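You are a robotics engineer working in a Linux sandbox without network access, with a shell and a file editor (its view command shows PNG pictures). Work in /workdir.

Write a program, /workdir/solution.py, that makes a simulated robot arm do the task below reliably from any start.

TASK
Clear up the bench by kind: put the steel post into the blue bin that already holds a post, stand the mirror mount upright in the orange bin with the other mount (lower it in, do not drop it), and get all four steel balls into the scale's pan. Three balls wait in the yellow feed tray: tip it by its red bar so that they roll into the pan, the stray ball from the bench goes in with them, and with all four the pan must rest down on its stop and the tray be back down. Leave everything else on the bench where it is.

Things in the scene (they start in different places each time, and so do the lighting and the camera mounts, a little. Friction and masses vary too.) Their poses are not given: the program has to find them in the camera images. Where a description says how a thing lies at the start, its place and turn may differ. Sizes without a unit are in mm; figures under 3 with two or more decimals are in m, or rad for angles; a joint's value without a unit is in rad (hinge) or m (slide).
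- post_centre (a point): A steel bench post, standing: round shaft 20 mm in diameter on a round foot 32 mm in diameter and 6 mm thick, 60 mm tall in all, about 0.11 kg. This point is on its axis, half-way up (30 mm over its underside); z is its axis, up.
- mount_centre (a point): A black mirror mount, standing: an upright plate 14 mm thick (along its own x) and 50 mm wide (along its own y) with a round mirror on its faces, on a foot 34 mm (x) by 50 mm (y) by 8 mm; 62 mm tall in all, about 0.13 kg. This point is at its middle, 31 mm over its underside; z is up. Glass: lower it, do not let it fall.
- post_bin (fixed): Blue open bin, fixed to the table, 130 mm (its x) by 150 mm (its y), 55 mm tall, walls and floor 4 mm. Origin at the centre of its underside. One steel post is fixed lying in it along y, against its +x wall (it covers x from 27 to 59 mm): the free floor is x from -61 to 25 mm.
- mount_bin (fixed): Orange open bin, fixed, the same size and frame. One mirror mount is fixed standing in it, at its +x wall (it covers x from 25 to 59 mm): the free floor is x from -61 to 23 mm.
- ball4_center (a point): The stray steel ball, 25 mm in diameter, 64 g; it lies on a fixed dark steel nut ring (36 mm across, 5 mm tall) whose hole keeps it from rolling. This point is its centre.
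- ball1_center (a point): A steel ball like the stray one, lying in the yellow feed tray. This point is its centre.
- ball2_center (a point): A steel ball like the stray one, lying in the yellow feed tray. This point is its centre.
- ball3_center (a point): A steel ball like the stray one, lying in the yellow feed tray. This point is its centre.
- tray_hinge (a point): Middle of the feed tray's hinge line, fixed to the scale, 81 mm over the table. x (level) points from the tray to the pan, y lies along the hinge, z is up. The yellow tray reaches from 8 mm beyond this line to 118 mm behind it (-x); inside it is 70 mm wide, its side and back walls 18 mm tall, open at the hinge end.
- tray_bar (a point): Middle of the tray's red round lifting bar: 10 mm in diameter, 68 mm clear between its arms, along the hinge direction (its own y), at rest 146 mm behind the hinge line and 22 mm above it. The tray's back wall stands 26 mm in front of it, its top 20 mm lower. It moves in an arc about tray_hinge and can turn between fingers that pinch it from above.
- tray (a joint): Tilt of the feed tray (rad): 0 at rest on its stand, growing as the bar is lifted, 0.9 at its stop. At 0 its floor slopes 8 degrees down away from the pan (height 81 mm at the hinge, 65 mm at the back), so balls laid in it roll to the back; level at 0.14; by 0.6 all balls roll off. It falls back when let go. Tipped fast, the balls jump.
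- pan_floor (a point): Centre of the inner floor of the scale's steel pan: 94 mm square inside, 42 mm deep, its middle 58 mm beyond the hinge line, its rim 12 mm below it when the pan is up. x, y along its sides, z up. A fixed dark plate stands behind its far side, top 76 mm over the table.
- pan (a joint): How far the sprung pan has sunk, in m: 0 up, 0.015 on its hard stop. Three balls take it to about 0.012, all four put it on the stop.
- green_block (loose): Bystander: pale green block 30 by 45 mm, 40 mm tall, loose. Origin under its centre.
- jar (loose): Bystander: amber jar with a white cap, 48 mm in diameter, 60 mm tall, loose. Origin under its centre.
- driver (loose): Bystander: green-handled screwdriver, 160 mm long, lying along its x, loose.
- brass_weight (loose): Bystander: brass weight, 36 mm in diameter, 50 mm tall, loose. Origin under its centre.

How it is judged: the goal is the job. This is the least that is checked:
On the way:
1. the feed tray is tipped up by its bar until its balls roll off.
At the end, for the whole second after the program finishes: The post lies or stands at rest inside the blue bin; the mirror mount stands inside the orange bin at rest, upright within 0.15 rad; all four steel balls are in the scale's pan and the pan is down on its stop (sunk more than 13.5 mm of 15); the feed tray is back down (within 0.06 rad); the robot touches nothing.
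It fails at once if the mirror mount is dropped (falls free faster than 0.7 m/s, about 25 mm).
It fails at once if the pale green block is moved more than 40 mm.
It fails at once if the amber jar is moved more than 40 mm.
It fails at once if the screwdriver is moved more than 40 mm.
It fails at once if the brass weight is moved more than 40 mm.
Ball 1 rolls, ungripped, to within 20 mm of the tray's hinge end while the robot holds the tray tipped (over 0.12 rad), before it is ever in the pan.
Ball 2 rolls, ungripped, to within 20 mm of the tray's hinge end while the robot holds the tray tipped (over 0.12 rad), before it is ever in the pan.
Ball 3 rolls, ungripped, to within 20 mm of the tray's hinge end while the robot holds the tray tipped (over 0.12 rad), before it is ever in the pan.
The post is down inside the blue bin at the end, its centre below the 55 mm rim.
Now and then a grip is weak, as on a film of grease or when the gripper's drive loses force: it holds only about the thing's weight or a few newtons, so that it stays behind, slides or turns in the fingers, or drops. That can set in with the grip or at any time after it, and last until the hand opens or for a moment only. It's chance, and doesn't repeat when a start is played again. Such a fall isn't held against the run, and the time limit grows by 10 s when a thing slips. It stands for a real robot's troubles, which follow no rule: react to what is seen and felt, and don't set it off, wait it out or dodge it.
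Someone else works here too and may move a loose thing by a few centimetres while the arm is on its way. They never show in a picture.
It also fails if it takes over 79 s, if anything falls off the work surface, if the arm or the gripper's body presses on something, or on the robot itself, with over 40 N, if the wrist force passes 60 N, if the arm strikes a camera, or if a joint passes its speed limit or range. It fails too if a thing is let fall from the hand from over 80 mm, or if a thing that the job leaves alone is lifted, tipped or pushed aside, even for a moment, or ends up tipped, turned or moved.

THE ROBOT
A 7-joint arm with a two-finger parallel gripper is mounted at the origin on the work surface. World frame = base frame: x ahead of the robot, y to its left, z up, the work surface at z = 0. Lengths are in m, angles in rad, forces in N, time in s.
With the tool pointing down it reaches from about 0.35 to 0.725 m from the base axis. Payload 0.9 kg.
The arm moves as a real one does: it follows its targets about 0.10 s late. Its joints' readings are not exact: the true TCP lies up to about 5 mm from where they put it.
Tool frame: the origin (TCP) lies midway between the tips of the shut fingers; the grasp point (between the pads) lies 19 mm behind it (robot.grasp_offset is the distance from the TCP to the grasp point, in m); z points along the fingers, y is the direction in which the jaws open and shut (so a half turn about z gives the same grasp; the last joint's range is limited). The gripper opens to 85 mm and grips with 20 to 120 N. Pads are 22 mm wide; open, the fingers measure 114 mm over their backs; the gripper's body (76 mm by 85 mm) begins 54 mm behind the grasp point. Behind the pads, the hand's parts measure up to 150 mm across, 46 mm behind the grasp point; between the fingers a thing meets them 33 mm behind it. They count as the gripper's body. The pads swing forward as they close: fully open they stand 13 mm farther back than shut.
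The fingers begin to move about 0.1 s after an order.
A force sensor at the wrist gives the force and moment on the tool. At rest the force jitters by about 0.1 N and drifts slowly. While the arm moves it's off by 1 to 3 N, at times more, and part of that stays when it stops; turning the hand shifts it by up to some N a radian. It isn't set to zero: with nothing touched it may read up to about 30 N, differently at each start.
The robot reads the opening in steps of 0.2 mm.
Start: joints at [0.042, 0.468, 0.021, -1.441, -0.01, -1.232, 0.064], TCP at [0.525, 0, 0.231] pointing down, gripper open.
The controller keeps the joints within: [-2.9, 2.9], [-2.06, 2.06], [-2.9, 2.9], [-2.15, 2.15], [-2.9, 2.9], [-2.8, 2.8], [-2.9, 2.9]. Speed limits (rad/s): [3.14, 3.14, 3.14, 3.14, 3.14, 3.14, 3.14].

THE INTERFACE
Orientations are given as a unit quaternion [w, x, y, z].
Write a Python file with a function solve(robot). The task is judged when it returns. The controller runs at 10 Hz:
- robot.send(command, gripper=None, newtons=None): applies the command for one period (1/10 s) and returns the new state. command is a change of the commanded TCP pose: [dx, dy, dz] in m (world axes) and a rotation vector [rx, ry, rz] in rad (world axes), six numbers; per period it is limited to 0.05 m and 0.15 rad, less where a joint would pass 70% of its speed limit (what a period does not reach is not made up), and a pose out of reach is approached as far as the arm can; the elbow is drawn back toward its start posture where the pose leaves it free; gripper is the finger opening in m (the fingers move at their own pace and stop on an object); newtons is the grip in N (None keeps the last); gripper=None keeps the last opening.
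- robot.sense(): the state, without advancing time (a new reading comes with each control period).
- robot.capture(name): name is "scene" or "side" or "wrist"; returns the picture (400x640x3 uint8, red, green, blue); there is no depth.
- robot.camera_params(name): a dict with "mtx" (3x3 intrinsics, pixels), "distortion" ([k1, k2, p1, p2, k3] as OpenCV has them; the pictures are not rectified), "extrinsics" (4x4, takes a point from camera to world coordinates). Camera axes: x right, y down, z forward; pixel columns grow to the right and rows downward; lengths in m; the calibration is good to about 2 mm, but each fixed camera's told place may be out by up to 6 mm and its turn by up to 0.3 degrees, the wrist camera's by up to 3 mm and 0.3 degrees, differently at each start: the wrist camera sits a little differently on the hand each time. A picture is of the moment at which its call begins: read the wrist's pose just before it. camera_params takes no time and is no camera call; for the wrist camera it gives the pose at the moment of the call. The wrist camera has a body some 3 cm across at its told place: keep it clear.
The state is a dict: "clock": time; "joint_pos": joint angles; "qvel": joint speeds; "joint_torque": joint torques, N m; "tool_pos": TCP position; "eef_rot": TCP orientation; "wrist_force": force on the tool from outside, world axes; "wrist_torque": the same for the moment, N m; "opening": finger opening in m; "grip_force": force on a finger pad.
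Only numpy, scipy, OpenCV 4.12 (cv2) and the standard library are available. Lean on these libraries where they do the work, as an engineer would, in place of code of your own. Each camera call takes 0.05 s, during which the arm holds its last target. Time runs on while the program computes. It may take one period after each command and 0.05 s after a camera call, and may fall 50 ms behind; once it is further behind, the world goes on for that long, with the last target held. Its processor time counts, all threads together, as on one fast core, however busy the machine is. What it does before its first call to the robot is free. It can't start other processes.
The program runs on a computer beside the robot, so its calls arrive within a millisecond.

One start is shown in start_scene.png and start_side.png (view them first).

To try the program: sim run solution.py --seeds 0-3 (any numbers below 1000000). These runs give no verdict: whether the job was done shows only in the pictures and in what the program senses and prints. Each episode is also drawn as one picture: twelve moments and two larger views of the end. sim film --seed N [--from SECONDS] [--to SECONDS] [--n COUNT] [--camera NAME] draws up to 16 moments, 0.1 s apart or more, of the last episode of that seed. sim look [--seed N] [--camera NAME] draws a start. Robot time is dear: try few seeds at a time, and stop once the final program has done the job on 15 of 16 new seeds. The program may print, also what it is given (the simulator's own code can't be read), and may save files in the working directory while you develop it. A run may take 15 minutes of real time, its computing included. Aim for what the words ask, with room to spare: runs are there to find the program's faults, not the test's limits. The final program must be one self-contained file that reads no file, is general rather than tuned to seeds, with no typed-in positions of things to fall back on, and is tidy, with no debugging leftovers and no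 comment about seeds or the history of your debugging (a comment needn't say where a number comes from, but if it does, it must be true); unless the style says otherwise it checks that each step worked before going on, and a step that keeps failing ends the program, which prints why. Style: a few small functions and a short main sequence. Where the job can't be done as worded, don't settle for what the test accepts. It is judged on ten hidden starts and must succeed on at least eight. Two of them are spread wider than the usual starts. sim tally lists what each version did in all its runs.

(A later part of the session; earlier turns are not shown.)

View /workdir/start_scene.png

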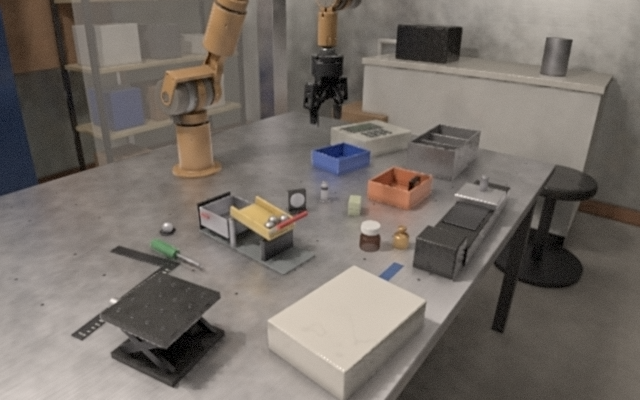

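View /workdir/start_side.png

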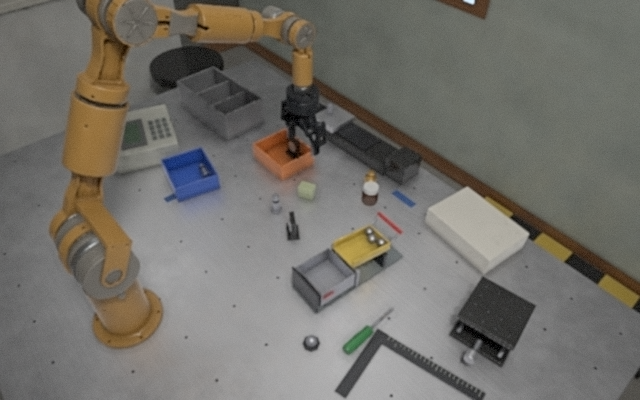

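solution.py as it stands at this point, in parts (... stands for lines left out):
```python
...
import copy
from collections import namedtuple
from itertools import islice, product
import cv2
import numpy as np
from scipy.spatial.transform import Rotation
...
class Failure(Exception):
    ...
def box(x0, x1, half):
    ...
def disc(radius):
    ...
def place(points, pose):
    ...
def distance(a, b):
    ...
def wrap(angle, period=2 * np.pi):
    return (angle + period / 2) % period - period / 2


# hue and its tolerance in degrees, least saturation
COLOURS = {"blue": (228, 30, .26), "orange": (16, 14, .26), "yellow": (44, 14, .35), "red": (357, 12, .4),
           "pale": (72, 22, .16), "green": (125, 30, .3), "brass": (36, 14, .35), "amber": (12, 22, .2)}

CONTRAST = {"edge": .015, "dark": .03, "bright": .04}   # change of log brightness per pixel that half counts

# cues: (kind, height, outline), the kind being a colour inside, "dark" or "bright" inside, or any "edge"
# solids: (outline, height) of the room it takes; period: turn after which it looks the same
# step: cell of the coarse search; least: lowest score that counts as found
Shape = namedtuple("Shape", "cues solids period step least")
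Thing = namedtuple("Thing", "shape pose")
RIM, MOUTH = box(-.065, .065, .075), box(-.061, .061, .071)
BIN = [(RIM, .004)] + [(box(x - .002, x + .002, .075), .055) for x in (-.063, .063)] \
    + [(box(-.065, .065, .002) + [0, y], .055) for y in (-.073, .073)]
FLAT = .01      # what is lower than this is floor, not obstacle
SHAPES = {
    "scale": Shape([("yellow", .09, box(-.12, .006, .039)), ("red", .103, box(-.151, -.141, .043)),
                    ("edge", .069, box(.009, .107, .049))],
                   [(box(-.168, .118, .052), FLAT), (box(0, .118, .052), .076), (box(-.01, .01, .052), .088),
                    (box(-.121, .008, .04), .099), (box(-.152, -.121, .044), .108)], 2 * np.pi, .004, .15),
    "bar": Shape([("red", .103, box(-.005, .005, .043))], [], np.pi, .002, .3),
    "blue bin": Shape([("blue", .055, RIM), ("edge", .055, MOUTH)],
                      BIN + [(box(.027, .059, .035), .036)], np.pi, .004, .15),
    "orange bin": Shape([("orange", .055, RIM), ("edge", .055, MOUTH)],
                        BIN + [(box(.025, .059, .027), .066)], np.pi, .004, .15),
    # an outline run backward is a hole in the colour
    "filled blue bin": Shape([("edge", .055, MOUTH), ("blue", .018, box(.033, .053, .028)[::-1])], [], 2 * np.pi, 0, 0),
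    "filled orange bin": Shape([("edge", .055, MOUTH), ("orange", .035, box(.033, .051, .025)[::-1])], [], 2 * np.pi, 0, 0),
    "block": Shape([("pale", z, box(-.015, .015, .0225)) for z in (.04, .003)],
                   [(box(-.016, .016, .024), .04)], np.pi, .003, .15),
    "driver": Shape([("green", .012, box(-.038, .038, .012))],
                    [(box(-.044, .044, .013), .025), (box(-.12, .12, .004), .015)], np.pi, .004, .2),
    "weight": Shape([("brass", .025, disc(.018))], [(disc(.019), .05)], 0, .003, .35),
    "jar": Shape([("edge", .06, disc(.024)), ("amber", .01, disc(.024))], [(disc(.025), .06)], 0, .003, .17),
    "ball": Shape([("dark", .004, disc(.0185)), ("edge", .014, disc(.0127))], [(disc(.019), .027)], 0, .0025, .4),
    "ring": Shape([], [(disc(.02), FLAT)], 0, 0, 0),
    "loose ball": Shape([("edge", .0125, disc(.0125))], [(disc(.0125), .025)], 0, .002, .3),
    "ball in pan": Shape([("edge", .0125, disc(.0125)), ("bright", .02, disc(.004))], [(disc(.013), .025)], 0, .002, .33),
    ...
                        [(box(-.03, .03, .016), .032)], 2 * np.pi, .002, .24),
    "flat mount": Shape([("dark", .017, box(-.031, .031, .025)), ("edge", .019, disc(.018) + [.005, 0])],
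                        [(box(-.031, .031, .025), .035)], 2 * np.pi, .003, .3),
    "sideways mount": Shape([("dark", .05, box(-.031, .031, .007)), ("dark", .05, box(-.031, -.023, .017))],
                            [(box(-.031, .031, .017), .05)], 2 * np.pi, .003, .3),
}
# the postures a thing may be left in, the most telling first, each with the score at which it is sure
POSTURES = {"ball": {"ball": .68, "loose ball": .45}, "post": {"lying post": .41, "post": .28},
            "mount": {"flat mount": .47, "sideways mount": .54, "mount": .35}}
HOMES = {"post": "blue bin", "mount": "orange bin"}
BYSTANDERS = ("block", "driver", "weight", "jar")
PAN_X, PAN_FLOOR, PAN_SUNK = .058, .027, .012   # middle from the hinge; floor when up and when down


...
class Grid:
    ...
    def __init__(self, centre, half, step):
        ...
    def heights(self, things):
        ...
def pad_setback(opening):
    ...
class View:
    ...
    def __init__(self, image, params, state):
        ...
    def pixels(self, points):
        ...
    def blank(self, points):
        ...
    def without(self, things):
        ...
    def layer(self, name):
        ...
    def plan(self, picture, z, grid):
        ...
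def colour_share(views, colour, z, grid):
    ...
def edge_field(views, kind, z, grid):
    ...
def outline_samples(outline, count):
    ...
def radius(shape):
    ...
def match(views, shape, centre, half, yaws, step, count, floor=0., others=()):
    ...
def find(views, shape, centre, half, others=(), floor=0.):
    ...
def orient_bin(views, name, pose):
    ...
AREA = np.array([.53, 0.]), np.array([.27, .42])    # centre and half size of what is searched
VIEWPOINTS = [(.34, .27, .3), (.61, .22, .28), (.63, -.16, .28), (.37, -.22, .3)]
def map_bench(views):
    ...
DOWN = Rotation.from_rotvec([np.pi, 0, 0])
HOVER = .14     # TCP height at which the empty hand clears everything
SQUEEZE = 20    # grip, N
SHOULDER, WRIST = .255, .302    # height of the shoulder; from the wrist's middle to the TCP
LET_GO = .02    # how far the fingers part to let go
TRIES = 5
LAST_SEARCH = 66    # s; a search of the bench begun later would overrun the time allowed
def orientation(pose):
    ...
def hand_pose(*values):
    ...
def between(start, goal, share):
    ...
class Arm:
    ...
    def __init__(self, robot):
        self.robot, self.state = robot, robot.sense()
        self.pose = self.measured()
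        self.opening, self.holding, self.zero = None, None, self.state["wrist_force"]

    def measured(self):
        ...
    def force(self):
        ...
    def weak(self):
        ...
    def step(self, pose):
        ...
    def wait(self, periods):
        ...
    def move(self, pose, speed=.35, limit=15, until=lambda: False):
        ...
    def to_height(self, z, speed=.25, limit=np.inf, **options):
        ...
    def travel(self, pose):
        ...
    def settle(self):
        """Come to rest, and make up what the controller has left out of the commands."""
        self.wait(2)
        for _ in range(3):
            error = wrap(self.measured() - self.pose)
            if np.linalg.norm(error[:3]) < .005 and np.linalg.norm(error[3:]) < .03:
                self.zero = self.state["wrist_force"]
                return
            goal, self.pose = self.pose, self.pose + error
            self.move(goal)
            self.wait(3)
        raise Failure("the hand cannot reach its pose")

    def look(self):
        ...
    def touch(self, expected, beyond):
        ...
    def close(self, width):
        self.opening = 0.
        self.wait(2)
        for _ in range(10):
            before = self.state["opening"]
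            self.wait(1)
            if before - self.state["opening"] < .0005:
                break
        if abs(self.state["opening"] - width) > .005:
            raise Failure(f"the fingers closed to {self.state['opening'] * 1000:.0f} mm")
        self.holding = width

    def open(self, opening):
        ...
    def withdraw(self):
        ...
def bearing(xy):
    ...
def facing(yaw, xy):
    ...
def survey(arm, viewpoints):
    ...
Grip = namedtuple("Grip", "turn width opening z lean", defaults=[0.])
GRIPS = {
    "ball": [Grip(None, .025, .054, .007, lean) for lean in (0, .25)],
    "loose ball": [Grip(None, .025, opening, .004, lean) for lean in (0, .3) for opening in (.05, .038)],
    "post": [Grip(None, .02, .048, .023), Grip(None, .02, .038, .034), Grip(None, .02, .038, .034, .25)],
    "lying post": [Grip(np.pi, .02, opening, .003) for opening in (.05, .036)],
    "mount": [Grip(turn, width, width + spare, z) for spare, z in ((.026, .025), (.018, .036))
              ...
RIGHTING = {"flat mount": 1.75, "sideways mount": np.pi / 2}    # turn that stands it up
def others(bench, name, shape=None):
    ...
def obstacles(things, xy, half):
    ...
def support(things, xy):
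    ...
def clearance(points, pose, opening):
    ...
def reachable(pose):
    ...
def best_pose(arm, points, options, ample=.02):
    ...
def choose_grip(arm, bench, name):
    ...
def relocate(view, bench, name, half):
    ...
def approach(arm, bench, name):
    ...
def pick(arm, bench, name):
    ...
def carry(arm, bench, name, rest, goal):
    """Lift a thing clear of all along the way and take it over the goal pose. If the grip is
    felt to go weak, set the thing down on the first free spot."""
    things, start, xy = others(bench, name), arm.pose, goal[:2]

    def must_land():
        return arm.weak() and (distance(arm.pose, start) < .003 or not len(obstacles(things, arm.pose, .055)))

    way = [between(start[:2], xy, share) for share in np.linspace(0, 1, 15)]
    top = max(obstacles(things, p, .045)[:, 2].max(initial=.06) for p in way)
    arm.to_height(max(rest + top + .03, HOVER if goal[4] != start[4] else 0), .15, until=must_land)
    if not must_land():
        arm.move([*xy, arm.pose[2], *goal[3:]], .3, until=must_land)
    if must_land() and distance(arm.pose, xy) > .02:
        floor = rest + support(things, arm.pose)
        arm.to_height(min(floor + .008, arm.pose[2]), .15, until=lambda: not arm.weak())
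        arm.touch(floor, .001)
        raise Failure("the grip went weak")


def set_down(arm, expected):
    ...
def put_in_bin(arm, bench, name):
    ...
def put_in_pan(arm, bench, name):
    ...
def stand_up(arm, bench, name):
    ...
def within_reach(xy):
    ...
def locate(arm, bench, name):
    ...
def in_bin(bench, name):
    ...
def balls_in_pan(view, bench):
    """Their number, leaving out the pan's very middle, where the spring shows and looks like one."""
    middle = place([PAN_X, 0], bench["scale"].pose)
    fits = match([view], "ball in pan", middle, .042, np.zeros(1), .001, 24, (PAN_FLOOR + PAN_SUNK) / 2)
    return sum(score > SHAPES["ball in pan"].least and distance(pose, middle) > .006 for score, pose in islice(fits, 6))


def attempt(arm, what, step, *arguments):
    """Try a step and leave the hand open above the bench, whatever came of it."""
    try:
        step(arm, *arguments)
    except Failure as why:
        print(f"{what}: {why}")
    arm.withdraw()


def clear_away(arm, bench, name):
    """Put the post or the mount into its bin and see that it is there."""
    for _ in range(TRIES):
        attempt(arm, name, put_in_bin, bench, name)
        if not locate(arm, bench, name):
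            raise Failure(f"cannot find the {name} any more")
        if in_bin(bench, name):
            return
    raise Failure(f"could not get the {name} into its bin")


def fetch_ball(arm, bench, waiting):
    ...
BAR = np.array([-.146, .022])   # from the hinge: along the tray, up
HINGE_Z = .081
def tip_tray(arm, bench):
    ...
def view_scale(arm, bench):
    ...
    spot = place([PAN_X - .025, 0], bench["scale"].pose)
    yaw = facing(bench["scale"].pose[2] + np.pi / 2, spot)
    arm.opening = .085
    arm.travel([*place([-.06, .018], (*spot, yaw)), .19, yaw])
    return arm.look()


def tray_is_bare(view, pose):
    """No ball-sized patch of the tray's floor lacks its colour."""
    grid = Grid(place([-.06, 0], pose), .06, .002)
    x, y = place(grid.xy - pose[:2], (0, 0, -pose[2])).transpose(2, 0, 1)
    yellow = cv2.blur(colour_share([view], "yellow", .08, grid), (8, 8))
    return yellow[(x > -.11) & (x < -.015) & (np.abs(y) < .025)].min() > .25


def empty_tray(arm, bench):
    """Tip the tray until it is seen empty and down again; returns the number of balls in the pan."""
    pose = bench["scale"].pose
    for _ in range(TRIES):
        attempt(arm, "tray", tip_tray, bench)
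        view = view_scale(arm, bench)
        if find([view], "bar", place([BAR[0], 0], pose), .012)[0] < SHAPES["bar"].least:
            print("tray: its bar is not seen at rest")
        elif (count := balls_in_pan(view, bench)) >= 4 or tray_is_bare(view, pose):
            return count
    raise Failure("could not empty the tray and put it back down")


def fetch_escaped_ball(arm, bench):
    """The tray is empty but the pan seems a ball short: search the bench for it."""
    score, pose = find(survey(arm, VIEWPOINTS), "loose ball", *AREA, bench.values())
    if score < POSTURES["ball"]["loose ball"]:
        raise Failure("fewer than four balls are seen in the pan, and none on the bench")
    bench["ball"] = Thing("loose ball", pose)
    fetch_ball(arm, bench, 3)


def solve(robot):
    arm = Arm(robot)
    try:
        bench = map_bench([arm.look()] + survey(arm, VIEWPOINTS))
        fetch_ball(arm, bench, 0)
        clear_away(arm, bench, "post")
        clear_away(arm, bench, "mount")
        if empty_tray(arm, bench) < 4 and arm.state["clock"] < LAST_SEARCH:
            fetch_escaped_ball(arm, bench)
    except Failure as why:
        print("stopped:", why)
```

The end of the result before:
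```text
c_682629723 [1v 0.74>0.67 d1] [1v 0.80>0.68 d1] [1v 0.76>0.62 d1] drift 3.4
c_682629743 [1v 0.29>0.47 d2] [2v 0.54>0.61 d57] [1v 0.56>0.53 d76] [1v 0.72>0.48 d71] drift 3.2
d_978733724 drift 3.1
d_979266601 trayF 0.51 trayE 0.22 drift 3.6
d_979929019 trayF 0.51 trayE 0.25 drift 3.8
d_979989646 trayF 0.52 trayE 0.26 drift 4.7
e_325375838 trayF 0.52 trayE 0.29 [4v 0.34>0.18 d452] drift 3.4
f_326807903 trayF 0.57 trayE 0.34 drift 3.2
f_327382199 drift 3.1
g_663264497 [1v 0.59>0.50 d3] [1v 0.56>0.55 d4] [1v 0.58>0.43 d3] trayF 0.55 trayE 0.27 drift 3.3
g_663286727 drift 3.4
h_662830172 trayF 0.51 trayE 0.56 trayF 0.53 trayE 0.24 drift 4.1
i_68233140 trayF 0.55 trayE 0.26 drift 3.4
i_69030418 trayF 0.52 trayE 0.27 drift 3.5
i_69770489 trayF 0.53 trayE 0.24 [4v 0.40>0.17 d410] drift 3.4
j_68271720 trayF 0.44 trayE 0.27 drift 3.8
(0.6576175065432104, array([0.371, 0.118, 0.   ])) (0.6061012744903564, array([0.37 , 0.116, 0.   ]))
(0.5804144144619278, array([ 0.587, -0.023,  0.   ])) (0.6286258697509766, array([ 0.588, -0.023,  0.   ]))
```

```bash
cd /workdir; python3 - <<'E'
s=open('solution.py').read()
def rep(a,b):
    global s
    assert s.count(a)>=1,a
    s=s.replace(a,b)
rep('''    "loose ball": Shape([("edge", .0125, disc(.0125))], [(disc(.0125), .025)], 0, .002, .3),\n''','')
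rep('''"ball in pan": Shape([("edge", .0125, disc(.0125)), ("bright", .02, disc(.004))], [(disc(.013), .025)], 0, .002, .33)''','''"loose ball": Shape([("edge", .0125, disc(.0125)), ("bright", .02, disc(.004))],
                        [(disc(.013), .025)], 0, .002, .3)''')
rep('POSTURES = {"ball": {"ball": .68, "loose ball": .45}','SURE_BALL = .39\nPOSTURES = {"ball": {"ball": .68, "loose ball": SURE_BALL}')
rep('"ball in pan", middle','"loose ball", middle')
rep('score > SHAPES["ball in pan"].least and distance(pose, middle) > .006','score > SURE_BALL and distance(pose, middle) > .0045')
a=s.index("def tray_is_bare"); b=s.index("def empty_tray")
s=s[:a]+'''def tray_is_bare(view, pose):
    return find([view], "loose ball", place([-.07, 0], pose), .04, floor=.068)[0] < SURE_BALL


'''+s[b:]
rep('score < POSTURES["ball"]["loose ball"]','score < SURE_BALL')
rep('''        return arm.weak() and (distance(arm.pose, start) < .003 or not len(obstacles(things, arm.pose, .055)))
''','''        below = np.r_[arm.pose[:2], rest, arm.pose[3:]]
        return arm.weak() and (distance(below, start) < .003
                               or clearance(obstacles(things, below, .15), below, arm.holding + LET_GO) > .02)
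''')
rep("    if must_land() and distance(arm.pose, xy) > .02:","    if must_land():")
rep("arm.pose[2]), .15, until=lambda: not arm.weak())","arm.pose[2]), .15, 15, until=lambda: not arm.weak())")
rep('''        arm.touch(floor, .001)
        raise''','''        arm.touch(floor, .001)
        arm.withdraw()
        raise''')
rep('''        self.holding = width
''','''        self.holding, self.grasped_at = width, self.pose
''')
rep('''        self.opening, self.holding, self.zero = None, None, self.state["wrist_force"]''','''        self.zero = self.state["wrist_force"]
        self.opening = self.holding = self.grasped_at = None''')
a=s.index("def attempt("); b=s.index("def clear_away")
s=s[:a]+'''def put_back(arm):
    """Return what is in the hand to where it was picked up."""
    arm.to_height(max(arm.pose[2], arm.grasped_at[2] + HOVER))
    arm.move([*arm.grasped_at[:2], arm.pose[2], *arm.grasped_at[3:]], .2)
    set_down(arm, arm.grasped_at[2])


def attempt(arm, what, step, *arguments):
    """Try a step and leave the hand empty above the bench, whatever came of it."""
    try:
        step(arm, *arguments)
    except Failure as why:
        print(f"{what}: {why}")
        if arm.holding:
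            put_back(arm)
    arm.withdraw()


'''+s[b:]
rep('''    except Failure as why:
        print("stopped:", why)''','''        print("done")
    except Failure as why:
        print("stopped:", why)''')
rep('''        if empty_tray(arm, bench) < 4 and arm.state["clock"] < LAST_SEARCH:''','''        if empty_tray(arm, bench) < 4:''')
rep('''    score, pose = find(survey(arm, VIEWPOINTS), "loose ball", *AREA, bench.values())
''','''    if arm.state["clock"] > LAST_SEARCH:
        raise Failure("fewer than four balls are seen in the pan, and there is no time to search")
    score, pose = find(survey(arm, VIEWPOINTS), "loose ball", *AREA, bench.values())
''')
open('solution.py','w').write(s)
h=open('hook.py').read().replace('"ball in pan"','"loose ball"').replace(",'bare',_tb(view,bench['scale'].pose)","")
open('hook.py','w').write(h)
E
cat solution.py; awk 'length>120' solution.py
```

```text
"""Clear the bench: post and mirror mount into their bins, four balls into the scale's pan.

Things are found with the wrist camera: its pictures are warped onto level planes and searched
for the things' known outlines. A pose on the bench is (x, y, yaw); a hand pose is
(x, y, z, yaw, pitch, roll), the angles being 0 with the tool straight down and the jaws along y.
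"""
import copy
from collections import namedtuple
from itertools import islice, product

import cv2
import numpy as np
from scipy.spatial.transform import Rotation

cv2.setNumThreads(1)


class Failure(Exception):
    """A step did not work."""


# ---------------------------------------------------------------- shapes

def box(x0, x1, half):
    return np.array([[x0, -half], [x1, -half], [x1, half], [x0, half]])


def disc(radius):
    a = np.linspace(0, 2 * np.pi, 24, endpoint=False)
    return radius * np.c_[np.cos(a), np.sin(a)]


def place(points, pose):
    """Points of a thing's own frame on the bench."""
    c, s = np.cos(pose[2]), np.sin(pose[2])
    return np.asarray(points) @ [[c, s], [-s, c]] + pose[:2]


def distance(a, b):
    return np.hypot(a[0] - b[0], a[1] - b[1])


def wrap(angle, period=2 * np.pi):
    return (angle + period / 2) % period - period / 2


# hue and its tolerance in degrees, least saturation
COLOURS = {"blue": (228, 30, .26), "orange": (16, 14, .26), "yellow": (44, 14, .35), "red": (357, 12, .4),
           "pale": (72, 22, .16), "green": (125, 30, .3), "brass": (36, 14, .35), "amber": (12, 22, .2)}

CONTRAST = {"edge": .015, "dark": .03, "bright": .04}   # change of log brightness per pixel that half counts

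# cues: (kind, height, outline), the kind being a colour inside, "dark" or "bright" inside, or any "edge"
# solids: (outline, height) of the room it takes; period: turn after which it looks the same
# step: cell of the coarse search; least: lowest score that counts as found
Shape = namedtuple("Shape", "cues solids period step least")
Thing = namedtuple("Thing", "shape pose")
RIM, MOUTH = box(-.065, .065, .075), box(-.061, .061, .071)
BIN = [(RIM, .004)] + [(box(x - .002, x + .002, .075), .055) for x in (-.063, .063)] \
    + [(box(-.065, .065, .002) + [0, y], .055) for y in (-.073, .073)]
FLAT = .01      # what is lower than this is floor, not obstacle
SHAPES = {
    "scale": Shape([("yellow", .09, box(-.12, .006, .039)), ("red", .103, box(-.151, -.141, .043)),
                    ("edge", .069, box(.009, .107, .049))],
                   [(box(-.168, .118, .052), FLAT), (box(0, .118, .052), .076), (box(-.01, .01, .052), .088),
                    (box(-.121, .008, .04), .099), (box(-.152, -.121, .044), .108)], 2 * np.pi, .004, .15),
    "bar": Shape([("red", .103, box(-.005, .005, .043))], [], np.pi, .002, .3),
    "blue bin": Shape([("blue", .055, RIM), ("edge", .055, MOUTH)],
                      BIN + [(box(.027, .059, .035), .036)], np.pi, .004, .15),
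    "orange bin": Shape([("orange", .055, RIM), ("edge", .055, MOUTH)],
                        BIN + [(box(.025, .059, .027), .066)], np.pi, .004, .15),
    # an outline run backward is a hole in the colour
    "filled blue bin": Shape([("edge", .055, MOUTH), ("blue", .018, box(.033, .053, .028)[::-1])], [], 2 * np.pi, 0, 0),
    "filled orange bin": Shape([("edge", .055, MOUTH), ("orange", .035, box(.033, .051, .025)[::-1])], [], 2 * np.pi, 0, 0),
    "block": Shape([("pale", z, box(-.015, .015, .0225)) for z in (.04, .003)],
                   [(box(-.016, .016, .024), .04)], np.pi, .003, .15),
    "driver": Shape([("green", .012, box(-.038, .038, .012))],
                    [(box(-.044, .044, .013), .025), (box(-.12, .12, .004), .015)], np.pi, .004, .2),
    "weight": Shape([("brass", .025, disc(.018))], [(disc(.019), .05)], 0, .003, .35),
    "jar": Shape([("edge", .06, disc(.024)), ("amber", .01, disc(.024))], [(disc(.025), .06)], 0, .003, .17),
    "ball": Shape([("dark", .004, disc(.0185)), ("edge", .014, disc(.0127))], [(disc(.019), .027)], 0, .0025, .4),
    "ring": Shape([], [(disc(.02), FLAT)], 0, 0, 0),
    "loose ball": Shape([("edge", .0125, disc(.0125)), ("bright", .02, disc(.004))],
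                        [(disc(.013), .025)], 0, .002, .3),
    "mount": Shape([("dark", .062, box(-.007, .007, .025)), ("edge", .062, box(-.007, .007, .025)),
                    ("dark", .006, box(-.017, .017, .025))], [(box(-.017, .017, .025), .062)], np.pi, .003, .3),
    "post": Shape([("edge", .059, disc(.009)), ("edge", .04, disc(.0105)), ("edge", .003, disc(.0165))],
                  [(disc(.016), .06)], 0, .002, .22),
    # fallen over, x running from the foot to the top
    "lying post": Shape([("dark", .018, box(.008, .017, .009)), ("bright", .02, box(-.024, .008, .005)),
                         ("edge", .012, box(-.024, .028, .01))],
                        [(box(-.03, .03, .016), .032)], 2 * np.pi, .002, .24),
    "flat mount": Shape([("dark", .017, box(-.031, .031, .025)), ("edge", .019, disc(.018) + [.005, 0])],
                        [(box(-.031, .031, .025), .035)], 2 * np.pi, .003, .3),
    "sideways mount": Shape([("dark", .05, box(-.031, .031, .007)), ("dark", .05, box(-.031, -.023, .017))],
                            [(box(-.031, .031, .017), .05)], 2 * np.pi, .003, .3),
}
# the postures a thing may be left in, the most telling first, each with the score at which it is sure
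SURE_BALL = .39
POSTURES = {"ball": {"ball": .68, "loose ball": SURE_BALL}, "post": {"lying post": .41, "post": .28},
            "mount": {"flat mount": .47, "sideways mount": .54, "mount": .35}}
HOMES = {"post": "blue bin", "mount": "orange bin"}
BYSTANDERS = ("block", "driver", "weight", "jar")
PAN_X, PAN_FLOOR, PAN_SUNK = .058, .027, .012   # middle from the hinge; floor when up and when down


# ---------------------------------------------------------------- seeing

class Grid:
    """Square cells over a patch of the bench."""

    def __init__(self, centre, half, step):
        n = np.ceil(np.broadcast_to(half, 2) / step).astype(int)
        self.step, self.origin, self.size = step, np.asarray(centre[:2]) - n * step, tuple(2 * n + 1)
        self.xy = np.dstack(np.meshgrid(*map(np.arange, self.size))) * step + self.origin

    def heights(self, things):
        heights = np.zeros(self.size[::-1])
        solids = [(top, place(outline, t.pose)) for t in things for outline, top in SHAPES[t.shape].solids]
        for top, outline in sorted(solids, key=lambda solid: solid[0]):
            cv2.fillConvexPoly(heights, np.rint((outline - self.origin) / self.step).astype(np.int32), top)
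        return heights


def pad_setback(opening):
    """How far behind the TCP the finger tips stand."""
    return .013 * (opening / .085) ** 3


class View:
    """An undistorted wrist picture, with a mask of the part that the fingers leave free."""

    def __init__(self, image, params, state):
        K, distortion = params["mtx"], params["distortion"]
        self.focal, self.eye = K[0, 0], params["extrinsics"][:3, 3]
        self.P = K @ np.linalg.inv(params["extrinsics"])[:3]
        maps = cv2.initUndistortRectifyMap(K, distortion, None, K, image.shape[1::-1], cv2.CV_16SC2)
        rgb = cv2.GaussianBlur(cv2.remap(image, *maps, cv2.INTER_LINEAR).astype(np.float32), (0, 0), .7)
        sample = rgb[::8, ::8].reshape(-1, 3) + 1
        tint = np.median(sample / sample.mean(1, keepdims=True), axis=0)
        self.hsv = cv2.cvtColor(cv2.transform(rgb, np.c_[np.diag(1 / tint), [8, 8, 8]]), cv2.COLOR_RGB2HSV)
        self.layers = {"grey": np.log(self.hsv[..., 2] + 17)}
        self.seen = cv2.remap(np.ones(image.shape[:2], np.float32), *maps, cv2.INTER_LINEAR)
        tool = Rotation.from_quat(state["eef_rot"], scalar_first=True)
        gap, tip = state["opening"] / 2, -pad_setback(state["opening"])
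        for half, ys, zs in ((.011, (gap, gap + .012), (-.06, tip)), (.03, (0, .045), (-.1, -.088)),
                             (.019, (gap - .004, gap + .033), (-.1, tip - .044))):
            for side in (-1, 1):
                corners = [[x, side * y, z] for x in (-half, half) for y in ys for z in zs]
                self.blank(tool.apply(corners) + state["tool_pos"])
        self.seen = cv2.erode(self.seen, np.ones((7, 7)), borderValue=0)

    def pixels(self, points):
        p = points @ self.P[:, :3].T + self.P[:, 3]
        return p[:, :2] / np.maximum(p[:, 2:], .01)

    def blank(self, points):
        cv2.fillConvexPoly(self.seen, cv2.convexHull(self.pixels(points).astype(np.int32)), 0)

    def without(self, things):
        """The same view with these things masked out."""
        view = copy.copy(self)
        view.seen = self.seen.copy()
        for thing in things:
            for outline, top in SHAPES[thing.shape].solids:
                if top >= FLAT:
                    view.blank(np.array([[*p, z] for p in place(outline, thing.pose) for z in (0, top)]))
        return view

    def layer(self, name):
        if name not in self.layers:
            hue, tolerance, saturation = COLOURS[name]
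            off = np.abs(self.hsv[..., 0] - hue)
            off = np.minimum(off, 360 - off)
            self.layers[name] = (np.clip(2.5 - 2 * off / tolerance, 0, 1)
                                 * np.clip(2 * self.hsv[..., 1] / saturation - 1, 0, 1))
        return self.layers[name]

    def plan(self, picture, z, grid):
        """The picture warped onto the grid at height z."""
        H = self.P @ [[grid.step, 0, grid.origin[0]], [0, grid.step, grid.origin[1]], [0, 0, z], [0, 0, 1]]
        return cv2.warpPerspective(picture, H, grid.size, flags=cv2.INTER_LINEAR | cv2.WARP_INVERSE_MAP)


def colour_share(views, colour, z, grid):
    seen = [v.plan(v.seen, z, grid) for v in views]
    return sum(s * v.plan(v.layer(colour), z, grid) for v, s in zip(views, seen)) / np.maximum(sum(seen), 1)


def edge_field(views, kind, z, grid):
    """Outward edge normals at height z as complex numbers, averaged over the views; the angle
    is doubled for edges of either sign."""
    total, count = 0, 0
    contrast = CONTRAST.get(kind, .08)
    for view in views:
        seen = view.plan(view.seen, z, grid)
        plan = view.plan(view.layer(kind if kind in COLOURS else "grey"), z, grid)
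        per_pixel = max((view.eye[2] - z) / view.focal / grid.step, .5) / 8
        slope = np.dstack([cv2.Sobel(plan, -1, 1 - d, d, scale=per_pixel) for d in (0, 1)]).view(np.complex64)[..., 0]
        size = np.abs(slope)
        weight = seen / (size ** 2 + contrast ** 2)
        total = total + slope * (slope * weight if kind == "edge" else size * weight)
        count = count + seen
    return total * ((1 if kind in ("edge", "dark") else -1) / np.maximum(count, min(len(views), 1.5)))


def outline_samples(outline, count):
    """Evenly spaced points of an outline and their complex normals."""
    sides = np.roll(outline, -1, 0) - outline
    ends = np.cumsum(np.hypot(*sides.T))
    along = (np.arange(count) + .5) * ends[-1] / count
    k = np.searchsorted(ends, along)
    way = sides[k] / np.hypot(*sides[k].T)[:, None]
    return outline[k] + sides[k] - way * (ends[k] - along)[:, None], way[:, 1] - 1j * way[:, 0]


def radius(shape):
    return max(np.hypot(*outline.T).max() for _, _, outline in SHAPES[shape].cues)


def match(views, shape, centre, half, yaws, step, count, floor=0., others=()):
    """Yield (score, pose) of the distinct fits within `half` of `centre`, the best first."""
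    cues = SHAPES[shape].cues
    grid = Grid(centre, np.add(half, radius(shape) + 2 * step), step)
    allowed = (np.abs(grid.xy - centre[:2]) <= np.add(half, 1e-6)).all(2) & (grid.heights(others) < FLAT)
    if cues[0][0] in COLOURS:
        middle = int(np.hypot(*cues[0][2].mean(0)) / step) * 2 + 3
        share = colour_share(views, cues[0][0], cues[0][1], grid)
        allowed &= cv2.dilate(share, np.ones((middle, middle))) > .3
    cells = np.flatnonzero(allowed)
    if not len(cells):
        return
    scores = np.ones((len(yaws), len(cells)), np.float32)
    for kind, z, outline in cues:
        field = edge_field(views, kind, z + floor, grid).ravel()
        points, normals = outline_samples(outline, count)
        for row, yaw in zip(scores, yaws):
            offsets = np.rint(place(points, (0, 0, yaw)) / step).astype(int) @ [1, grid.size[0]]
            wanted = np.conj(normals * np.exp(1j * yaw)) ** (2 if kind == "edge" else 1) / count
            row *= np.maximum((field.take(cells[:, None] + offsets) @ wanted.astype(np.complex64)).real, .01)
    xy = grid.xy.reshape(-1, 2)[cells]
    while scores.any():
        i, j = np.unravel_index(scores.argmax(), scores.shape)
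        yield float(scores[i, j]) ** (1 / len(cues)), np.r_[xy[j], yaws[i]]
        alike = np.abs(wrap(yaws - yaws[i], SHAPES[shape].period or 1)) < .5
        scores[np.ix_(alike, np.hypot(*(xy - xy[j]).T) < .02)] = 0


def find(views, shape, centre, half, others=(), floor=0.):
    """Coarse search over all turns, then a fine one around its best fits. Returns (score, pose)."""
    period, step = SHAPES[shape].period, SHAPES[shape].step
    views = [view.without(others) for view in views]
    turn = 1.5 * step / radius(shape)
    yaws = np.arange(-period / 2, period / 2, turn) if period else np.zeros(1)
    nearby = np.linspace(-1.5, 1.5, 13) * turn if period else np.zeros(1)
    rough = list(islice(match(views, shape, np.asarray(centre), half, yaws, step, 24, floor, others), 4))
    fine = [fit for score, pose in rough if score > .65 * rough[0][0]
            for fit in islice(match(views, shape, pose, 2 * step, pose[2] + nearby, .001, 80, floor), 1)]
    return max(fine, key=lambda fit: fit[0], default=(0., None))


def orient_bin(views, name, pose):
    """The bin's pose with +x toward the wall at which its fixed thing is seen."""
    _, filled = next(match(views, "filled " + name, pose, .005, pose[2] + np.array([0, np.pi]), .001, 60))
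    return np.r_[pose[:2], filled[2]]


AREA = np.array([.53, 0.]), np.array([.27, .42])    # centre and half size of what is searched
VIEWPOINTS = [(.34, .27, .3), (.61, .22, .28), (.63, -.16, .28), (.37, -.22, .3)]


def map_bench(views):
    """Find the plainest things first; each one is masked out for those that follow."""
    bench = {}
    for name in ("scale", "blue bin", "orange bin", *BYSTANDERS, "ball", "mount", "post"):
        score, pose = find(views, name, *AREA, bench.values())
        if score >= SHAPES[name].least:
            bench[name] = Thing(name, orient_bin(views, name, pose) if name.endswith("bin") else pose)
        elif name not in BYSTANDERS:
            raise Failure(f"cannot find the {name}")
    bench["ring"] = Thing("ring", bench["ball"].pose)
    return bench


# ---------------------------------------------------------------- moving

DOWN = Rotation.from_rotvec([np.pi, 0, 0])
HOVER = .14     # TCP height at which the empty hand clears everything
SQUEEZE = 20    # grip, N
SHOULDER, WRIST = .255, .302    # height of the shoulder; from the wrist's middle to the TCP
LET_GO = .02    # how far the fingers part to let go
< truncated lines 292-488 >
... + .065, -.062)], [(-.04, -.044, -.4), (.04, .044, -.072)],
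             [(.04, -.005, -.17), (.102, .04, -.122)]]    # pads, knuckles, links, body, camera
    local = orientation(pose).inv().apply(points - pose[:3])
    return min(np.maximum(low - local, local - high).max(1).min(initial=1) for low, high in parts)


def reachable(pose):
    """Within the last joint's range and, for a leaning hand, with the wrist within the elbow's."""
    wrist = pose[:3] - orientation(pose).apply([0, 0, WRIST]) - [0, 0, SHOULDER]
    return abs(pose[3] - bearing(pose)) < 2.2 and (abs(pose[4]) < .01 or .37 < np.linalg.norm(wrist) < .75)


def best_pose(arm, points, options, ample=.02):
    """Of the options (cost, hand pose, opening, ...), a reachable one with room and little turning.
    Returns that room and the option."""
    best = -np.inf, -np.inf, None
    for option in options:
        cost, pose, opening = option[:3]
        cost += .002 * abs(pose[3] - arm.pose[3])
        if ample - cost > best[0] and reachable(pose):
            room = clearance(points, pose, opening)
            value = min(room, ample) + 10 * min(room - .008, 0) - cost
            if value > best[0]:
                best = value, room, option
    if best[1] < -.004:
        raise Failure("no room for the hand")
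    return best[1:]


def choose_grip(arm, bench, name):
    """The grip, its hand pose, and the room around the hand there."""
    shape, pose = bench[name]
    floor = support(others(bench, name), pose)
    options = []
    for rank, grip in enumerate(GRIPS[shape]):
        turns = [pose[2] + grip.turn] if grip.turn is not None else arm.pose[3] + np.arange(16) * np.pi / 8
        for turn, flips in product(turns, range(-4, 4)):
            z = floor + grip.z + .011 * np.sin(grip.lean)
            hand = hand_pose(*pose[:2], z, turn + flips * np.pi, grip.lean * (-1) ** flips)
            options.append((.005 * rank, hand, grip.opening, grip))
    room, (_, hand, _, grip) = best_pose(arm, obstacles(others(bench, name), pose, .18), options)
    return grip, hand, room


def relocate(view, bench, name, half):
    """Update a thing's pose from a close view; returns how far it was off, None if it is not seen."""
    shape, old = bench[name]
    score, pose = find([view], shape, old[:2], half, others(bench, name), support(others(bench, name), old))
    if score < SHAPES[shape].least:
        return None
    period = SHAPES[shape].period or 1
    bench[name] = Thing(shape, pose)
    return distance(pose, old) + abs(wrap(pose[2] - old[2], period)) * radius(shape)


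def approach(arm, bench, name):
    """Come down to just above a thing, following it and its neighbours if they have been moved."""
    near = False
    for look in range(6):
        grip, hand, _ = choose_grip(arm, bench, name)
        arm.opening = grip.opening
        low = near and abs(hand[3] - arm.pose[3]) < .3 and not grip.lean
        if low:
            arm.move([*hand[:2], max(SHAPES[bench[name].shape].solids[0][1] + .02, hand[2] + .05), hand[3]], .2)
        else:
            arm.travel([*hand[:2], HOVER, hand[3]])
        view = arm.look()
        for other, (shape, pose) in bench.items():
            if look == 0 and other != name and shape in (*BYSTANDERS, "post", "mount") and distance(pose, hand) < .13:
                relocate(view, bench, other, .045)
        off = relocate(view, bench, name, .06)
        if off is None and not low:
            break
        near = off is not None and off < (.008 if low else .015)
        if near and (low or grip.lean):
            return
    raise Failure(f"lost sight of the {name}")


def pick(arm, bench, name):
    """Grasp a thing; returns the grip and the TCP height at which the thing would rest on the table."""
    approach(arm, bench, name)
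    grip, hand, room = choose_grip(arm, bench, name)
    arm.opening = grip.opening
    if abs(hand[3] - arm.pose[3]) > .3:
        arm.withdraw()
    arm.move([*hand[:2], arm.pose[2], *hand[3:]])
    speed, z = .12 if room > .008 else .03, hand[2]
    if grip.z < .015:    # too close to the bench for the arm's readings: feel for it first
        expected = z - grip.z - pad_setback(grip.opening)
        arm.to_height(expected + .008, speed, 10)
        contact = arm.touch(expected, .014)
        if contact is None:
            raise Failure("did not feel the bench")
        z += contact - expected
        arm.to_height(z)
        arm.wait(1)
    else:
        arm.to_height(z, speed, 10)
    arm.close(grip.width)
    return grip, z - support(others(bench, name), hand)


def carry(arm, bench, name, rest, goal):
    """Lift a thing clear of all along the way and take it over the goal pose. If the grip is
    felt to go weak, set the thing down on the first free spot."""
    things, start, xy = others(bench, name), arm.pose, goal[:2]

    def must_land():
        below = np.r_[arm.pose[:2], rest, arm.pose[3:]]
        return arm.weak() and (distance(below, start) < .003
                               or clearance(obstacles(things, below, .15), below, arm.holding + LET_GO) > .02)

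    way = [between(start[:2], xy, share) for share in np.linspace(0, 1, 15)]
    top = max(obstacles(things, p, .045)[:, 2].max(initial=.06) for p in way)
    arm.to_height(max(rest + top + .03, HOVER if goal[4] != start[4] else 0), .15, until=must_land)
    if not must_land():
        arm.move([*xy, arm.pose[2], *goal[3:]], .3, until=must_land)
    if must_land():
        floor = rest + support(things, arm.pose)
        arm.to_height(min(floor + .008, arm.pose[2]), .15, 15, until=lambda: not arm.weak())
        arm.touch(floor, .001)
        arm.withdraw()
        raise Failure("the grip went weak")


def set_down(arm, expected):
    """Lower the thing until its support carries it. One that has slid down in the fingers lands
    early; in a weak grip the landing may not be felt, so the hand goes little further than it should."""
    arm.to_height(expected + .034, .15, 15)
    arm.touch(expected, .006)
    arm.withdraw()


def put_in_bin(arm, bench, name):
    if bench[name].shape in RIGHTING:
        return stand_up(arm, bench, name)
    pose = bench[HOMES[name]].pose
    spot = place([-.019, 0], pose)
    grip, rest = pick(arm, bench, name)
    options = [(.01 * (k % 2), hand_pose(*spot, rest + .004, pose[2] + k * np.pi / 2, arm.pose[4]), grip.width + LET_GO)
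               for k in range(-4, 5)]
    _, (_, hand, _) = best_pose(arm, obstacles(others(bench, name), spot, .15), options)
    carry(arm, bench, name, rest, hand)
    set_down(arm, rest + .004)


def put_in_pan(arm, bench, name):
    pose = bench["scale"].pose
    spot = place([PAN_X + .016, 0], pose)
    grip, rest = pick(arm, bench, name)
    carry(arm, bench, name, rest, hand_pose(*spot, 0, facing(pose[2], spot)))
    arm.to_height(grip.z + PAN_FLOOR + .003, .12, 15)
    arm.open(.038)
    arm.withdraw()


def stand_up(arm, bench, name):
    """Turn the fallen mount upright onto a free spot; if the hand had no room to lean for
    that, only move it there."""
    grip, rest = pick(arm, bench, name)
    pitch = -np.sign(arm.pose[4]) * min(RIGHTING[bench[name].shape] - grip.lean, 1.05)
    z = .031 if grip.lean else rest
    points = obstacles([thing for key, thing in bench.items() if key != name], *AREA)
    spots = [xy for xy in Grid(AREA[0], (.12, .16), .04).xy.reshape(-1, 2) if np.hypot(*(points[:, :2] - xy).T).min() > .05]
    options = [(.02 * distance(xy, arm.pose), hand_pose(*xy, z, bearing(xy) + side, pitch), .085)
               for xy in spots for side in (-2, -1.6, -1.2, 1.2, 1.6, 2)]
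    _, (_, hand, _) = best_pose(arm, points, options, .025)
    carry(arm, bench, name, rest, hand)
    set_down(arm, z)


def within_reach(xy):
    """The nearest place to xy over which the hand can look down from high up."""
    return xy * np.clip(np.hypot(*xy), .38, .66) / np.hypot(*xy)


def locate(arm, bench, name):
    """Find a thing in whichever posture: under the hand, else nearby, else anywhere."""
    here = arm.pose[[0, 1, 3]]
    nearby = [[*within_reach(place([-.03, side], here)), .22, here[2]] for side in (-.05, .05)]
    for viewpoints, centre, half in (([], here[:2], .06), (nearby, here[:2], .18), (VIEWPOINTS, *AREA)):
        views = survey(arm, viewpoints) or [arm.look()]
        for shape, sure in POSTURES[name].items():
            things = others(bench, name, shape)
            window = (bench["ring"].pose[:2], .006) if shape == "ball" else (centre, half)
            score, pose = find(views, shape, *window, things, support(things, centre))
            if score >= sure:
                bench[name] = Thing(shape, pose)
                return True
    return False


def in_bin(bench, name):
    shape, pose = bench[name]
    home = bench[HOMES[name]].pose
    return shape not in RIGHTING and (np.abs(place(pose[:2] - home[:2], (0, 0, -home[2]))) < (.061, .071)).all()


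def balls_in_pan(view, bench):
    """Their number, leaving out the pan's very middle, where the spring shows and looks like one."""
    middle = place([PAN_X, 0], bench["scale"].pose)
    fits = match([view], "loose ball", middle, .042, np.zeros(1), .001, 24, (PAN_FLOOR + PAN_SUNK) / 2)
    return sum(score > SURE_BALL and distance(pose, middle) > .0045 for score, pose in islice(fits, 6))


def put_back(arm):
    """Return what is in the hand to where it was picked up."""
    arm.to_height(max(arm.pose[2], arm.grasped_at[2] + HOVER))
    arm.move([*arm.grasped_at[:2], arm.pose[2], *arm.grasped_at[3:]], .2)
    set_down(arm, arm.grasped_at[2])


def attempt(arm, what, step, *arguments):
    """Try a step and leave the hand empty above the bench, whatever came of it."""
    try:
        step(arm, *arguments)
    except Failure as why:
        print(f"{what}: {why}")
        if arm.holding:
            put_back(arm)
    arm.withdraw()


def clear_away(arm, bench, name):
    """Put the post or the mount into its bin and see that it is there."""
    for _ in range(TRIES):
        attempt(arm, name, put_in_bin, bench, name)
        if not locate(arm, bench, name):
            raise Failure(f"cannot find the {name} any more")
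        if in_bin(bench, name):
            return
    raise Failure(f"could not get the {name} into its bin")


def fetch_ball(arm, bench, waiting):
    """Add the stray ball to the `waiting` balls in the pan."""
    pan = place([PAN_X, 0], bench["scale"].pose)
    for _ in range(TRIES):
        attempt(arm, "ball", put_in_pan, bench, "ball")
        if distance(arm.pose, pan) < .07 and balls_in_pan(arm.look(), bench) > waiting:
            break
        if not locate(arm, bench, "ball"):
            print("ball: not on the bench; it may have fallen into the tray")
            break
    else:
        raise Failure("could not get the stray ball into the pan")
    del bench["ball"]


# ---------------------------------------------------------------- the tray

BAR = np.array([-.146, .022])   # from the hinge: along the tray, up
HINGE_Z = .081


def tip_tray(arm, bench):
    """Pinch the bar, swing it up about the hinge and back, yielding to forces along the radius."""
    pose = bench["scale"].pose
    ahead = np.array([np.cos(pose[2]), np.sin(pose[2]), 0])
    bar = np.r_[place([BAR[0], 0], pose), HINGE_Z + BAR[1]]
    yaw = facing(pose[2] + np.pi / 2, bar)
    lean = np.clip((np.hypot(*bar[:2]) - .69) / WRIST, .08, .45)    # leaning back extends the reach
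    angles = [yaw, 0, lean * np.sign(np.sin(yaw - pose[2]))]
    fingers = orientation(np.r_[bar, angles]).apply([0, 0, 1])
    arm.opening = .028
    arm.travel(np.r_[bar - .045 * fingers, angles])
    score, seen = find([arm.look()], "bar", bar[:2], .025)
    if score < SHAPES["bar"].least:
        raise Failure("cannot see the tray's bar")
    bar += ahead * (ahead[:2] @ (seen[:2] - bar[:2]))
    arm.move(np.r_[bar - .015 * fingers, angles], .15)
    arm.move(np.r_[bar + .014 * fingers, angles], .08, 10)
    arm.settle()
    try:
        arm.close(.01)
        hinge, reach = arm.pose[:3] - BAR[0] * ahead - [0, 0, BAR[1]], np.hypot(*BAR)
        for tilt in np.r_[0, 0, .01, np.linspace(.03, .68, 28), [.68] * 4, np.linspace(.66, .03, 14), .01, 0]:
            angle = tilt + np.arctan2(BAR[1], -BAR[0])
            outward = np.sin(angle) * np.array([0, 0, 1]) - np.cos(angle) * ahead
            pull = arm.force() @ outward
            reach += np.clip(5e-5 * (pull - np.clip(pull, -3, 3)), -.001, .001)
            arm.step(np.r_[hinge + reach * outward, angles])
            if np.linalg.norm(arm.force()) > 35:
                raise Failure("the tray resists")
        arm.wait(1)
    finally:
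        arm.open(.028)
        arm.move(np.r_[arm.pose[:3] - .05 * fingers, angles], .15, np.inf)


def view_scale(arm, bench):
    """A picture of pan and tray from nearly straight above the pan."""
    spot = place([PAN_X - .025, 0], bench["scale"].pose)
    yaw = facing(bench["scale"].pose[2] + np.pi / 2, spot)
    arm.opening = .085
    arm.travel([*place([-.06, .018], (*spot, yaw)), .19, yaw])
    return arm.look()


def tray_is_bare(view, pose):
    return find([view], "loose ball", place([-.07, 0], pose), .04, floor=.068)[0] < SURE_BALL


def empty_tray(arm, bench):
    """Tip the tray until it is seen empty and down again; returns the number of balls in the pan."""
    pose = bench["scale"].pose
    for _ in range(TRIES):
        attempt(arm, "tray", tip_tray, bench)
        view = view_scale(arm, bench)
        if find([view], "bar", place([BAR[0], 0], pose), .012)[0] < SHAPES["bar"].least:
            print("tray: its bar is not seen at rest")
        elif (count := balls_in_pan(view, bench)) >= 4 or tray_is_bare(view, pose):
            return count
    raise Failure("could not empty the tray and put it back down")


def fetch_escaped_ball(arm, bench):
    """The tray is empty but the pan seems a ball short: search the bench for it."""
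    if arm.state["clock"] > LAST_SEARCH:
        raise Failure("fewer than four balls are seen in the pan, and there is no time to search")
    score, pose = find(survey(arm, VIEWPOINTS), "loose ball", *AREA, bench.values())
    if score < SURE_BALL:
        raise Failure("fewer than four balls are seen in the pan, and none on the bench")
    bench["ball"] = Thing("loose ball", pose)
    fetch_ball(arm, bench, 3)


def solve(robot):
    arm = Arm(robot)
    try:
        bench = map_bench([arm.look()] + survey(arm, VIEWPOINTS))
        fetch_ball(arm, bench, 0)
        clear_away(arm, bench, "post")
        clear_away(arm, bench, "mount")
        if empty_tray(arm, bench) < 4:
            fetch_escaped_ball(arm, bench)
        print("done")
    except Failure as why:
        print("stopped:", why)
    "filled orange bin": Shape([("edge", .055, MOUTH), ("orange", .035, box(.033, .051, .025)[::-1])], [], 2 * np.pi, 0, 0),
    spots = [xy for xy in Grid(AREA[0], (.12, .16), .04).xy.reshape(-1, 2) if np.hypot(*(points[:, :2] - xy).T).min() > .05]
```

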